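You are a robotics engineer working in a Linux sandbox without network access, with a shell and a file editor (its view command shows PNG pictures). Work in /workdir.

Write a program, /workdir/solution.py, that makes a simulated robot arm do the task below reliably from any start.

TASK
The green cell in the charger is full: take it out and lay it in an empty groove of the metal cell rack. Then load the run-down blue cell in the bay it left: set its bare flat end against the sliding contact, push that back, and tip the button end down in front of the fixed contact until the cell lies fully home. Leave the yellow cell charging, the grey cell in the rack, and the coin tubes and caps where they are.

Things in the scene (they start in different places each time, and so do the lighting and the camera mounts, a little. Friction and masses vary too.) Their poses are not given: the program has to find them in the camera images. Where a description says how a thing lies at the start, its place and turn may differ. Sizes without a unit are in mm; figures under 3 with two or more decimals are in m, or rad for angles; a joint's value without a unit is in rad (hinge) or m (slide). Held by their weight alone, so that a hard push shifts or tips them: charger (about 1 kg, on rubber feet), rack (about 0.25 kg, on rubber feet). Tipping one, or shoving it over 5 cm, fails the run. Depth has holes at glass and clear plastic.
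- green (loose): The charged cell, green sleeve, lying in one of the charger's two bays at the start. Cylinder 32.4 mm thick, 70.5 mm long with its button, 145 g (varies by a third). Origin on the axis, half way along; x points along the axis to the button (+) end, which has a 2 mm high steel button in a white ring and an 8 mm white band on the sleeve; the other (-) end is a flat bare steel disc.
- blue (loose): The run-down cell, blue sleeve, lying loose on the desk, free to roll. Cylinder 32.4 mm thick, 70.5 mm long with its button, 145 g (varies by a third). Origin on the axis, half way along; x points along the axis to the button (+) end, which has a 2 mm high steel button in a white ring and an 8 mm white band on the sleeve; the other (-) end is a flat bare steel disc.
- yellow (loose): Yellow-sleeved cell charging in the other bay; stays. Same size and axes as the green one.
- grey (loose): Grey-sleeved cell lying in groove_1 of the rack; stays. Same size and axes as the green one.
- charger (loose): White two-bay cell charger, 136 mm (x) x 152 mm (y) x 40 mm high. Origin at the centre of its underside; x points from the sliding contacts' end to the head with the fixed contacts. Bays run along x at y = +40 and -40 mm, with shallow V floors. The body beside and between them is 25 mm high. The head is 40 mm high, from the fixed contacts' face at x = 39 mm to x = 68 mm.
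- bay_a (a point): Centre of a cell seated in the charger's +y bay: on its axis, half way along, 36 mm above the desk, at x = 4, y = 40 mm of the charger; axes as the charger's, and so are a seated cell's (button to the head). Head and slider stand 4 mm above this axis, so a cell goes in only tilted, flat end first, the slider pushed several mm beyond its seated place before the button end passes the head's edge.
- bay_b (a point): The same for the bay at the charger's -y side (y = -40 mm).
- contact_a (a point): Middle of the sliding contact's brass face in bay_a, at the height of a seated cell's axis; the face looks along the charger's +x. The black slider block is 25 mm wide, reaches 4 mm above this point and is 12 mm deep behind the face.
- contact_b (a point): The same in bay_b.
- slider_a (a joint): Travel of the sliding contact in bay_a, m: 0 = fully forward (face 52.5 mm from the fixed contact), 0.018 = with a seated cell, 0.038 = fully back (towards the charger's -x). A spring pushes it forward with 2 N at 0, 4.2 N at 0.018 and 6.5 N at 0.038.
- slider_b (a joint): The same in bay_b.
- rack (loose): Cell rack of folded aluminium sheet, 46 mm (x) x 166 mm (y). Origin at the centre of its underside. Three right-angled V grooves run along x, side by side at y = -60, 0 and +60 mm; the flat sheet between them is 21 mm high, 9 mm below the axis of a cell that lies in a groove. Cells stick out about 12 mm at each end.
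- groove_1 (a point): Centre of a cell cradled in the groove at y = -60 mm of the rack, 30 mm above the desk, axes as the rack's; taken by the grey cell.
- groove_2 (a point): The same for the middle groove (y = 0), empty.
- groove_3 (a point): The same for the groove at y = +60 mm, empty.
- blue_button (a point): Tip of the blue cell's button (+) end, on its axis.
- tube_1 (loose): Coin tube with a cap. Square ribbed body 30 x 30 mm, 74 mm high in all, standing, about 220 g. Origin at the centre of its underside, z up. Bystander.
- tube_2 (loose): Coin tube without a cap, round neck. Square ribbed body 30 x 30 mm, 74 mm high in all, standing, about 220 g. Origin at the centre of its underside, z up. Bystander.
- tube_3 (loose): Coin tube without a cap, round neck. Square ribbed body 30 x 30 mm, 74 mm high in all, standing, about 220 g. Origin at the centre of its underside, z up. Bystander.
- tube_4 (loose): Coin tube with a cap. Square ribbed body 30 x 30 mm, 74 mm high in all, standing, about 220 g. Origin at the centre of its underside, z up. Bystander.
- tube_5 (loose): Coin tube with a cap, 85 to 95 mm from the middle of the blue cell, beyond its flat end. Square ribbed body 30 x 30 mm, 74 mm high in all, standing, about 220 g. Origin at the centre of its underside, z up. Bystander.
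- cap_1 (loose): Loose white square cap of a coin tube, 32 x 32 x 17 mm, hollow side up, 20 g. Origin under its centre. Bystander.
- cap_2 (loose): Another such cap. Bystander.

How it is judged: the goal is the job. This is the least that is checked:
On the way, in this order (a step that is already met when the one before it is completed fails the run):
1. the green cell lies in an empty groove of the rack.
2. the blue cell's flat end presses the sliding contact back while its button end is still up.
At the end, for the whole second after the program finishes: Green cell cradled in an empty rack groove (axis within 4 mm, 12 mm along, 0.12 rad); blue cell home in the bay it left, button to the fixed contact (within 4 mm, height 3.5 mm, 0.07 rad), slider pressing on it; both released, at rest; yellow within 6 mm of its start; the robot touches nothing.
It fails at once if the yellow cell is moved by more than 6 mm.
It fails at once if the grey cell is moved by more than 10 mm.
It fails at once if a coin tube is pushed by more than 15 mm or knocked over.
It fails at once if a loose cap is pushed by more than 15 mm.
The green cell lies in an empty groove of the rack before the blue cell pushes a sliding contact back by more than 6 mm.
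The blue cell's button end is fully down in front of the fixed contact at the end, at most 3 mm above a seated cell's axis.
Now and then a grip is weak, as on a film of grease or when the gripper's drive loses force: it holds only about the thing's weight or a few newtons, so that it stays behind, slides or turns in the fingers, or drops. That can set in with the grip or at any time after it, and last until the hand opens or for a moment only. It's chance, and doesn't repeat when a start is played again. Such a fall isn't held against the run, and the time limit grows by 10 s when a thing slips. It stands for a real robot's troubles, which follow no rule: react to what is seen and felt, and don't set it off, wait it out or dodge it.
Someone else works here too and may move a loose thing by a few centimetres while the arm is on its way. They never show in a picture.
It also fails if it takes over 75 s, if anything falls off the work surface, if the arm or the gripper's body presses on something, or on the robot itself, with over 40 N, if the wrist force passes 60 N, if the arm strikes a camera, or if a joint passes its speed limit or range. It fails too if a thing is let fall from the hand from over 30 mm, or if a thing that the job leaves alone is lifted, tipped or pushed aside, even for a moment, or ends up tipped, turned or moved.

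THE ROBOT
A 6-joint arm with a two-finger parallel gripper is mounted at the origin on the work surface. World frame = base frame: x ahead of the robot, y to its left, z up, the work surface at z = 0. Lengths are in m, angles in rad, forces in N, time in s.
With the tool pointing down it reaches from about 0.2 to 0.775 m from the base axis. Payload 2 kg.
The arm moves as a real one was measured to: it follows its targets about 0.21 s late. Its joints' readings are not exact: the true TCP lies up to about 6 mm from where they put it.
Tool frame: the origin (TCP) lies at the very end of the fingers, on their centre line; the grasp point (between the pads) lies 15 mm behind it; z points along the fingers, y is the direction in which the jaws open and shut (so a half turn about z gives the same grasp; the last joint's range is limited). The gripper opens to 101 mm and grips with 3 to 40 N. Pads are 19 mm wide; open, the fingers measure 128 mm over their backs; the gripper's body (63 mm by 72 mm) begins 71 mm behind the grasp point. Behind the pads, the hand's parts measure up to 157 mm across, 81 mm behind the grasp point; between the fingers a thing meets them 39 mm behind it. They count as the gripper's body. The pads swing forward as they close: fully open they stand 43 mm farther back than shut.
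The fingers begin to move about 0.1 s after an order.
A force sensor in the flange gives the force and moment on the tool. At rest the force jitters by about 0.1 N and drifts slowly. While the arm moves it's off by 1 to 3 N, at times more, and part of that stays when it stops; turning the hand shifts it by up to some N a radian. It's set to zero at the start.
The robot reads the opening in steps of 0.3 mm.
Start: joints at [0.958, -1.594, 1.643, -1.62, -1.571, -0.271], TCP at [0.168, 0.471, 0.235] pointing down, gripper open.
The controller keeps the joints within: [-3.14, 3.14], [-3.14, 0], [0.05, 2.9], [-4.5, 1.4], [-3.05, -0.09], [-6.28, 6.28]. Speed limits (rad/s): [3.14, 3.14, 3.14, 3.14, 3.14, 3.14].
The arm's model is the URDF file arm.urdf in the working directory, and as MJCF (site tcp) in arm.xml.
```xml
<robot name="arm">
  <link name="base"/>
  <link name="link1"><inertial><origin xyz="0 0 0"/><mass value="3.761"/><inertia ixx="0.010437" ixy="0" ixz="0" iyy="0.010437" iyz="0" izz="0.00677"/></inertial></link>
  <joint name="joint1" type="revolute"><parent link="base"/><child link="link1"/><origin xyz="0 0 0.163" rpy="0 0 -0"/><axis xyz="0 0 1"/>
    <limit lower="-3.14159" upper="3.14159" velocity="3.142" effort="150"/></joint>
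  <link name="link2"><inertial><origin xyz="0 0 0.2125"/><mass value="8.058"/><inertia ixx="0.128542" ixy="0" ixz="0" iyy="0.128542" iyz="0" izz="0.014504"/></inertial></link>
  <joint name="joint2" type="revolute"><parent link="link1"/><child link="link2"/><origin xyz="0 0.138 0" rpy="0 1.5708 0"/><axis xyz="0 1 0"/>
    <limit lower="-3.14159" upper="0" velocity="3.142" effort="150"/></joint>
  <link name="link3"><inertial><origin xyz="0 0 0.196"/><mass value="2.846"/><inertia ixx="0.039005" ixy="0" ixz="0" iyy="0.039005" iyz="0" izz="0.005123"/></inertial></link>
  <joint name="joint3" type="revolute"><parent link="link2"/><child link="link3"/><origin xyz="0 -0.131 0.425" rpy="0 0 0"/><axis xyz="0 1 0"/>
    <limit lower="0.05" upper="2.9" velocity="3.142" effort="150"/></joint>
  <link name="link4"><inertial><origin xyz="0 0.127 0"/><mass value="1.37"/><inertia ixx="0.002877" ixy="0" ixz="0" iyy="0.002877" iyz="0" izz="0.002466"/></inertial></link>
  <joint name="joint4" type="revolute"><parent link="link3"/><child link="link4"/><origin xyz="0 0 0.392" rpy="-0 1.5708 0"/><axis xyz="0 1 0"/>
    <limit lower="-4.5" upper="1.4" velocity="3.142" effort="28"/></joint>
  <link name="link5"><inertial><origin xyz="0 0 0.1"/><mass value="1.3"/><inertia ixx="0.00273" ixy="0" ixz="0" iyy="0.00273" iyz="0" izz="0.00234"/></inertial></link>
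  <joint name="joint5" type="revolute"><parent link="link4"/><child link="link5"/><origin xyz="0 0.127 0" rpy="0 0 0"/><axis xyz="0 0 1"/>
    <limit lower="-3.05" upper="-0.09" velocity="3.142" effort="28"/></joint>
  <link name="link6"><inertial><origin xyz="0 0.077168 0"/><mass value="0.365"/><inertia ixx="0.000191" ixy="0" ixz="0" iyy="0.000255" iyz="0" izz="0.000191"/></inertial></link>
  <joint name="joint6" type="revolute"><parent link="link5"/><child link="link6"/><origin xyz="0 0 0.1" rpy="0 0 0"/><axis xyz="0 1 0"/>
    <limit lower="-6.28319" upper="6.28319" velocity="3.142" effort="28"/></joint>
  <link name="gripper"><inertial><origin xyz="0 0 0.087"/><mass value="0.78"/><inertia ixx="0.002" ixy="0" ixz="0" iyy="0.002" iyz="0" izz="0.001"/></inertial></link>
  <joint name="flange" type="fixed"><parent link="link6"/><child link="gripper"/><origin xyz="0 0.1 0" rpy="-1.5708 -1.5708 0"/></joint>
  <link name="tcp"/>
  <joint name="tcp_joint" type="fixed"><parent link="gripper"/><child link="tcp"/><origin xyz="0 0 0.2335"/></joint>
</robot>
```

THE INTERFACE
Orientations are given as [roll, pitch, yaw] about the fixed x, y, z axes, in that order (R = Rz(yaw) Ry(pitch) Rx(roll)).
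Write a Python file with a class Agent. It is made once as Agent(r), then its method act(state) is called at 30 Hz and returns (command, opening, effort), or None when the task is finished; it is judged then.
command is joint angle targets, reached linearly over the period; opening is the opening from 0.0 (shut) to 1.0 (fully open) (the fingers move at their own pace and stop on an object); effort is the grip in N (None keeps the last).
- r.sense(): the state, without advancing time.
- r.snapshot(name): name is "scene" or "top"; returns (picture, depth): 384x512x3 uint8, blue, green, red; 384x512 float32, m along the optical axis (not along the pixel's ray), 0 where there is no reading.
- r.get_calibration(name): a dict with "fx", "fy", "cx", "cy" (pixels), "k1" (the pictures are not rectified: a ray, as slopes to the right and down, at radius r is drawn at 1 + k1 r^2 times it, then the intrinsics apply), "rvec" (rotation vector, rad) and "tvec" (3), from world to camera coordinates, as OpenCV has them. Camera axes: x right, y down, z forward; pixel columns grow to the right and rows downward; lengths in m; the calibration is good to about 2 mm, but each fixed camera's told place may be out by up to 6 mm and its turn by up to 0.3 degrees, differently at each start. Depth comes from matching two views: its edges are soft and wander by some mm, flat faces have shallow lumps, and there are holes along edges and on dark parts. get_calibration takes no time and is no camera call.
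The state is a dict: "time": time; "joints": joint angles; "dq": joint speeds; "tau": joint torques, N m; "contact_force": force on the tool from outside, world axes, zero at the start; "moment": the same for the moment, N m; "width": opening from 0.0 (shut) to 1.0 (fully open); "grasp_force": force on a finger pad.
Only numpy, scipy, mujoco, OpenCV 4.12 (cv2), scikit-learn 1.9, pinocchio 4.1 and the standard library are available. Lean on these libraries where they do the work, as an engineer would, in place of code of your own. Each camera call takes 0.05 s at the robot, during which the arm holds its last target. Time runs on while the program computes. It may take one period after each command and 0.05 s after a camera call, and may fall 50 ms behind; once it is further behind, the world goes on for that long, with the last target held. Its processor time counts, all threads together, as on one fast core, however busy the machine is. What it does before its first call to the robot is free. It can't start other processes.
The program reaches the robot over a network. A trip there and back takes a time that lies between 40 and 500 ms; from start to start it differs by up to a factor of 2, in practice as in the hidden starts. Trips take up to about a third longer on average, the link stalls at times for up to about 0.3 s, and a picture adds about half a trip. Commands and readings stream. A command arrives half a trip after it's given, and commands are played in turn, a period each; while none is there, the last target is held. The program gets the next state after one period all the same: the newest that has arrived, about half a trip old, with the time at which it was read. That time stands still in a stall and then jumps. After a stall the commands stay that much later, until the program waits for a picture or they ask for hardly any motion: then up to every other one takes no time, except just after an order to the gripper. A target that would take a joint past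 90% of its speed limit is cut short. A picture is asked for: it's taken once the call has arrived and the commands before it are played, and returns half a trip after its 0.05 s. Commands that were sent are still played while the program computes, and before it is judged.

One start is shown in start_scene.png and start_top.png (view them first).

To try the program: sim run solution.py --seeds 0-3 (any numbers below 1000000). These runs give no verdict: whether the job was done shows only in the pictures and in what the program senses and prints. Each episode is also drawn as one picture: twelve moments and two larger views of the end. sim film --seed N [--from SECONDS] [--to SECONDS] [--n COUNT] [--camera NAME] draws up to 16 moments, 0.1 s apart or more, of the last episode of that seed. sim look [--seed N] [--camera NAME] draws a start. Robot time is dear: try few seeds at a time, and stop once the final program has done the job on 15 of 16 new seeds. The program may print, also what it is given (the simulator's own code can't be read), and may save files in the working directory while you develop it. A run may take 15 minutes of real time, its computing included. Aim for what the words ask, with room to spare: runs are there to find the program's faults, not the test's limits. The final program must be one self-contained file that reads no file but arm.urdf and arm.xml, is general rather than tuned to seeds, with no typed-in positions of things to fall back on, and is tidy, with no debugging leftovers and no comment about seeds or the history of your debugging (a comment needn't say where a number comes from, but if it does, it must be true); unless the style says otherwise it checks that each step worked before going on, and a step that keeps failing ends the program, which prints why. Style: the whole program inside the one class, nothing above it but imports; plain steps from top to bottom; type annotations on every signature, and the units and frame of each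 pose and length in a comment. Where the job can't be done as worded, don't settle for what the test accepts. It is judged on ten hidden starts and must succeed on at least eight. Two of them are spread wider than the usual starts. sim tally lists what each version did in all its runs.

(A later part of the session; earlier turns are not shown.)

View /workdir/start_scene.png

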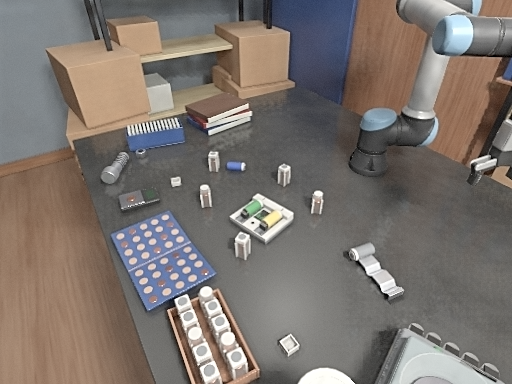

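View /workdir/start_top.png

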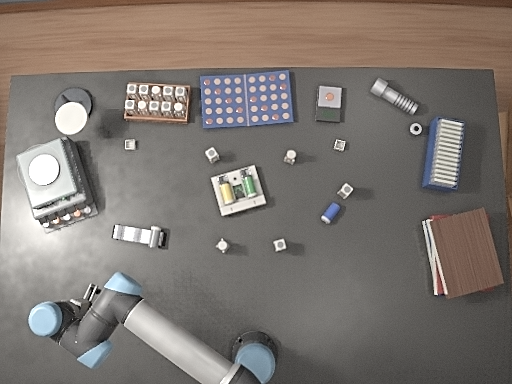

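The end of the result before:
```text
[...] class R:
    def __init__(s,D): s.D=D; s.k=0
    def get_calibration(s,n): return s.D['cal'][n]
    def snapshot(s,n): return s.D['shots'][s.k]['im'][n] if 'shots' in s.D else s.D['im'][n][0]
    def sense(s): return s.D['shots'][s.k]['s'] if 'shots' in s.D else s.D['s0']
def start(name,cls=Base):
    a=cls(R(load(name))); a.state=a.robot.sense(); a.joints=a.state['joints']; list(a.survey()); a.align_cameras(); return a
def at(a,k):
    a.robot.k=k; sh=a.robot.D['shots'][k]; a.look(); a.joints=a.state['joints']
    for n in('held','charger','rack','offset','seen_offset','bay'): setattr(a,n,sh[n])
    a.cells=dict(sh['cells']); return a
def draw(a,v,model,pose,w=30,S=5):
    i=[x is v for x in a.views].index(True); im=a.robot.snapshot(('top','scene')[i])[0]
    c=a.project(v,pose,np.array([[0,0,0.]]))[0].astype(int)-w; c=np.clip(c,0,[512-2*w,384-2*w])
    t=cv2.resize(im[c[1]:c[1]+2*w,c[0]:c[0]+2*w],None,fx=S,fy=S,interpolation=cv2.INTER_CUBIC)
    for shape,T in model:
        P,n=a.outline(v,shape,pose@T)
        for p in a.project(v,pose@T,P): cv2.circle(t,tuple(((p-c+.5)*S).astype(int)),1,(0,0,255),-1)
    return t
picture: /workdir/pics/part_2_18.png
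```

View /workdir/pics/part_2_18.png

```bash
cd /workdir && sed -n 700,756p solution.py; sed -n 960,1060p solution.py; cat dev/inj.py; cat /tmp/o; sim tally
```

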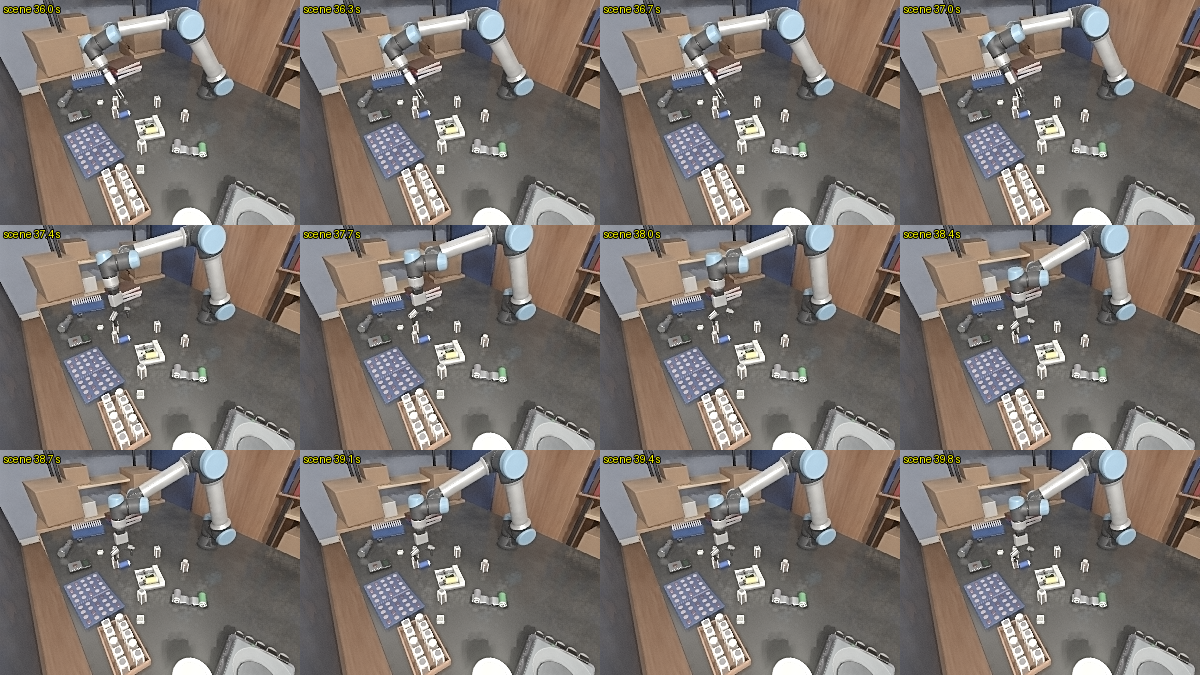

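```text
        """A pose that suits the latest pictures clearly better than pose (both m, world), if any."""
        close = pose @ self.grid([0.003, 0.003, 0, 0, 0, 0], 0.003)  # m, world
        wide = pose @ self.grid([0.06, 0.06, 0, 0, 0, 0.3], 0.005)  # m, world
        _, before = self.search(self.views, model, pose, close)
        other, after = self.search(self.views, model, pose, wide)
        return other if after > max(before + 0.1, 0.3) else None

    def find_hand(self, span: float) -> bool:
        """Look for the hand within span (m) of where it last showed; returns whether it was seen."""
        told = self.pose(-self.offset) @ self.tool(self.state["joints"])  # m, base frame
        model, guess = self.hand_model(), self.pose(self.seen_offset) @ told  # m, world
        guess, _ = self.search(self.views, model, guess, guess @ self.grid([span] * 3 + [0] * 3, 0.003))
        seen, support = self.fit(self.views, model, guess, [0.004] * 3 + [0] * 3)  # m, world
        if support > 0.45:
            self.seen_offset = seen[:3, 3] - told[:3, 3]
        return support > 0.45

    def find_cell(self, views: list[dict], tint: str, least: float = 0.3) -> np.ndarray:
        """Pose (m, world) of the loose cell of a tint, wherever it lies, with a match of at least
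        least. With the top view alone it is taken to lie on the desk."""
        model, top = self.cell_model(tint), views[0]
        mask = (top[tint] > self.TINTED) & ~self.backdrop.get(tint, np.False_)
        mask[::2], mask[:, ::2] = False, False
        spots = self.cloud(top, mask) - [0, 0, 0.012]  # m, world: about on the axis
        spots = spots[(spots[:, 2] < 0.07) & (np.hypot(*spots[:, :2].T) < self.REACH)]
        unhidden = np.linalg.inv(top["pose"])[:3, 3] - [0, 0, 0.7]  # m, world: above the arm
        found = [(np.eye(4), 0.0)]
        for yaw in np.arange(12 if len(spots) else 0) * np.pi / 12:
            tries = np.tile(self.pose(yaw=yaw), (len(spots), 1, 1))  # m, world
            tries[:, :3, 3] = spots + 0.006 * tries[0, :3, 0]
            found.append(self.search([top], model, self.pose(unhidden, yaw), tries))
        cell, score = max(found, key=lambda result: result[1])  # m, world
        if score < least:
            raise self.Setback(f"the {tint} cell is nowhere to be seen")
        if len(views) > 1:
            tries = cell @ self.grid([0.004, 0.004, 0.02, 0, 0.6, 0.15], 0.004, 0.15)
            cell, _ = self.search(views, model, cell, tries)
            cell, _ = self.fit(views, model, cell, [0.01, 0.01, 0.01, 0, 0.2, 0.2])
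        else:
            cell, _ = self.fit(views, model, cell, self.ON_DESK)
        cell = self.button_first(top, tint, cell)
        if len(views) == 1 or (cell[2, 3] < self.RADIUS + 0.008 and abs(cell[2, 0]) < 0.25):
            level = self.pose([*cell[:2, 3], self.RADIUS], self.heading(cell))  # m, world
            return self.fit(views, model, level, self.ON_DESK)[0]
        return self.pose(cell[:3, 3], self.heading(cell), -np.arcsin(cell[2, 0]))

    def button_first(self, view: dict, tint: str, cell: np.ndarray) -> np.ndarray:
        """A cell's pose (m, world), turned if its white band is at the sleeve's other end. In
        doubt it points as it did before."""
        ways = np.stack([cell, cell @ self.pose([-0.0115, 0, 0], np.pi)])  # m, world
        band = self.box((27, 30), (-6, 0, 6), (15,))  # m, cell frame
        whiteness = self.sample(view["light"], self.project(view, ways, band)).mean(1)
        if tint in self.cells:
            whiteness += 15 * ways[:, :3, 0] @ self.cells[tint][:3, 0]
        return ways[np.argmax(whiteness)]

    def find_held(self, tint: str) -> np.ndarray:
        return camera

    def make_view(self, name: str, picture: np.ndarray, depth: np.ndarray) -> dict:
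        """A camera with its depth (m) and one image for each tint."""
        blue, green, red = cv2.split(picture.astype(np.float32))
        square = np.ones((3, 3), np.uint8)
        view = dict(self.cameras[name], depth=depth, light=0.11 * blue + 0.59 * green + 0.3 * red,
                    nearest=cv2.erode(np.where(depth > 0, depth, np.float32(9)), square))
        gain = 3 * (130 / cv2.GaussianBlur(view["light"] + 10, (0, 0), 1.3)) ** 0.3  # lifts the shade
        for tint, excess in (("green", green - np.maximum(red, blue)),
                             ("blue", blue - np.maximum(red, green))):
            unglared = cv2.morphologyEx(excess, cv2.MORPH_CLOSE, square)
            view[tint] = cv2.GaussianBlur(unglared * gain, (0, 0), 0.7)
        return view

    def project(self, view: dict, pose: np.ndarray, points: np.ndarray) -> np.ndarray:
        """Pixels (column, row) of points (m) given in the frame of one or many poses (m, world)."""
        seen = self.carry((view["pose"] @ pose).astype(np.float32), points.astype(np.float32))
        x, y = seen[..., 0] / seen[..., 2], seen[..., 1] / seen[..., 2]
        bend = 1 + view["k1"] * (x * x + y * y)
        return np.stack([view["fx"] * x * bend + view["cx"], view["fy"] * y * bend + view["cy"]], -1)

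    def cloud(self, view: dict, mask: np.ndarray | bool = True) -> np.ndarray:
        """Points (m, world) of the masked pixels that have a depth reading."""
        mask = mask & (view["depth"] > 0)
        return self.carry(np.linalg.inv(view["pose"]), view["rays"][mask] * view["depth"][mask, None])

    @staticmethod
    def sample(image: np.ndarray, pixels: np.ndarray, mode: int = cv2.INTER_LINEAR) -> np.ndarray:
        """An image's values at a two-dimensional array of pixels."""
        return cv2.remap(image, pixels.astype(np.float32), None, mode, borderMode=cv2.BORDER_REPLICATE)

    # ------------------------------------------------------------------ geometry

    @staticmethod
    def pose(xyz: ArrayLike = (0, 0, 0), yaw: float = 0.0, pitch: float = 0.0) -> np.ndarray:
        """Pose at xyz (m), turned by Rz(yaw) Ry(pitch) (rad), in the caller's frame."""
        out = np.eye(4)
        out[:3, :3] = Rotation.from_euler("yz", [pitch, yaw]).as_matrix()
        out[:3, 3] = xyz
        return out

    @staticmethod
    def nudges(steps: np.ndarray) -> np.ndarray:
        """Poses from rows of a shift (m) and a rotation vector (rad), in the caller's frame."""
        out = np.tile(np.eye(4), (len(steps), 1, 1))
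        out[:, :3, :3] = Rotation.from_rotvec(steps[:, 3:]).as_matrix()
        out[:, :3, 3] = steps[:, :3]
        return out

    def grid(self, spans: ArrayLike, step: float, turn: float = 0.1) -> np.ndarray:
        """Poses covering +-spans (along x, y, z in m, then about them in rad; the caller's frame)
        at intervals of step (m) and turn (rad)."""
        axes = [np.arange(-round(span / size), round(span / size) + 1) * size
                for span, size in zip(spans, [step] * 3 + [turn] * 3)]
        return self.nudges(np.stack(np.meshgrid(*axes), -1).reshape(-1, 6))

    @staticmethod
    def carry(pose: np.ndarray, points: np.ndarray) -> np.ndarray:
        """Points (m) of a pose's frame, or of each of many poses, in the parent frame."""
        return points @ np.swapaxes(pose[..., :3, :3], -1, -2) + pose[..., None, :3, 3]

    @staticmethod
    def near(pose: np.ndarray, other: np.ndarray, shift: ArrayLike, turn: float) -> bool:
        """Whether pose is within shift (m, along other's axes) of other, x axes within turn (rad)."""
        between = np.linalg.inv(other) @ pose
        return bool((np.abs(between[:3, 3]) < shift).all() and between[0, 0] > np.cos(turn))

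    @staticmethod
    def heading(pose: np.ndarray) -> float:
        """Direction (rad) of a pose's x axis about its parent frame's z axis."""
        return float(np.arctan2(pose[1, 0], pose[0, 0]))

    @staticmethod
    def box(xs: ArrayLike, ys: ArrayLike, zs: ArrayLike) -> np.ndarray:
        """All points (m) with the given coordinates (mm): the corners of a box, or a grid."""
        return np.array(list(product(xs, ys, zs)), float) / 1000

    def ring(self, x: float, angles: np.ndarray) -> np.ndarray:
        """Points (m, cell frame) on a cell's sleeve at x (m) and angles (rad) from its y axis."""
        return np.c_[np.full(len(angles), x), self.RADIUS * np.cos(angles), self.RADIUS * np.sin(angles)]

    def barrel(self) -> np.ndarray:
        """Points (m, cell frame) on a cell's two rims."""
        angles = np.arange(12) * np.pi / 6  # rad
        return np.vstack([self.ring(-self.HALF, angles), self.ring(self.HALF - 0.002, angles)])
Dbg=Agent
class Agent(Dbg):
    t0=None; armed=True
    def arm(self,key,dt):
        if self.armed and MODE[0]==key: self.armed=False; self.t0=self.state['time']+MODE[1]
    def present(self,t,seat):
        self.arm('carry'+t,0); yield from super().present(t,seat); self.arm('hover'+t,0)
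    def feel_slider(self):
        self.arm('push',0); x=yield from super().feel_slider(); self.arm('tip',0); return x
    def rise(self):
        if self.held is not None: self.arm('lift',0)
        yield from super().rise()
    def act(self,s):
        o=super().act(s)
        if o is not None and self.t0 is not None and s['time']>self.t0:
            if MODE[2]=='drop':
                self.n=getattr(self,'n',0)+1
                if self.n<MODE[3]*30: o=(o[0],.335,o[2])
            elif self.opening>0: self.t0=None
            else: o=(o[0],o[1],3.)
        return o
seed 18: stopped at 39.75 s: the force at the wrist passed 60 N (39.75 s, 1.42 s of it while the program computed)
  peaks (forces smoothed over 0.04 s; joint_speed as a share of its limit): {'wrist_N': 64.14, 'joint_speed': 0.73}
  printed:
    KEY 99679
      0.2 s    blue at [539.2, -188.3, 16.2, 150.9, 0.0] ('bay', [-70.0, 220.1, -19.8, -9.8, 0.0]) look 0
      3.9 s    green at [546.8, 41.6, 37.7, 163.8, -2.5] ('bay', [-1.0, 0.6, 1.7, 3.1, -2.5]) look 1
      7.9 s  the hand is [-2.5  3.4 -3.3] mm from where its joints put it
      8.3 s    grasp [-17.0, 0.0, -10.4, -0.0, 0.0] (0.058, 0.0324)
     16.7 s    held change [-2.4, -0.0, -1.7, -0.0, -0.6] look 4
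     19.0 s    held change [0.6, 0.0, 0.9, -0.0, -0.5] look 5
     21.8 s    touched at [0.3, -0.6, 0.7, -0.0, 0.1]
     24.2 s    green at [446.4, 361.6, 30.6, 45.7, -0.6] ('rack', [-2.7, 60.7, 30.6, 0.9, -0.6]) look 6
     24.2 s  the green cell is in place
     26.7 s    blue at [539.4, -188.0, 16.2, 149.9, 0.0] ('bay', [-70.0, 219.7, -19.8, -10.8, 0.0]) look 7
     26.7 s    grasp [0.0, 0.0, -10.4, -180.0, 0.0] (0.058, 0.0324)
     33.5 s  blue cell: it has slipped out of the fingers
     35.3 s    blue at [620.5, -78.5, 28.8, 163.7, 7.8] ('bay', [-110.3, 89.5, -7.2, 3.0, 7.8]) look 9
     35.8 s    blue at [619.4, -111.6, 16.2, 176.3, 0.0] ('bay', [-120.2, 121.2, -19.8, 15.6, 0.0]) look 10
     36.3 s    blue at [619.2, -111.2, 16.2, 176.1, 0.0] ('bay', [-119.8, 120.8, -19.8, 15.5, 0.0]) look 11
     36.3 s  the blue cell is not in place yet
     36.3 s    grasp [0.0, 0.0, -22.6, 90.0, 0.0] (0.088, 0.0705)
     39.7 s  blue cell: the hand met something
seed 18 drawn, picture: /workdir/pics/film_39_18.png
1 run
versions 1-6: 21 runs
version 7, dev/run.py: 4 runs, on seeds 1,5-7; peak wrist force 17 N, highest fall 0 mm, largest shift of a thing to be left alone 3 mm
version 8, dev/run.py: 4 runs, on seeds 6,8-10; peak wrist force 23 N, highest fall 0 mm, largest shift of a thing to be left alone 1 mm
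version 9, dev/run.py: 1 runs, on seeds 11; peak wrist force 17 N, highest fall 75 mm, largest shift of a thing to be left alone 0 mm
version 10, dev/run.py: 1 runs, on seeds 12; peak wrist force 60 N, highest fall 4 mm, largest shift of a thing to be left alone 0 mm
version 11, dev/run.py: 1 runs, on seeds 12; peak wrist force 34 N, highest fall 5 mm, largest shift of a thing to be left alone 0 mm
version 12, dev/run.py: 1 runs, on seeds 13; peak wrist force 16 N, highest fall 0 mm, largest shift of a thing to be left alone 0 mm
version 13, dev/run.py: 1 runs, on seeds 14; peak wrist force 17 N, highest fall 0 mm, largest shift of a thing to be left alone 2 mm
version 14, dev/run.py: 1 runs, on seeds 14; peak wrist force 18 N, highest fall 0 mm, largest shift of a thing to be left alone 1 mm
version 15, dev/run.py: 1 runs, on seeds 15; peak wrist force 28 N, highest fall 28 mm, largest shift of a thing to be left alone 0 mm
version 16, dev/run.py: 1 runs, on seeds 16; peak wrist force 20 N, highest fall 76 mm, largest shift of a thing to be left alone 1 mm
version 17, dev/run.py: 1 runs, on seeds 17; peak wrist force 16 N, highest fall 22 mm, largest shift of a thing to be left alone 0 mm
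version 18, dev/run.py: 1 runs, on seeds 18; peak wrist force 64 N, highest fall 60 mm, largest shift of a thing to be left alone 4 mm
The program as it stands hasn't run.
```

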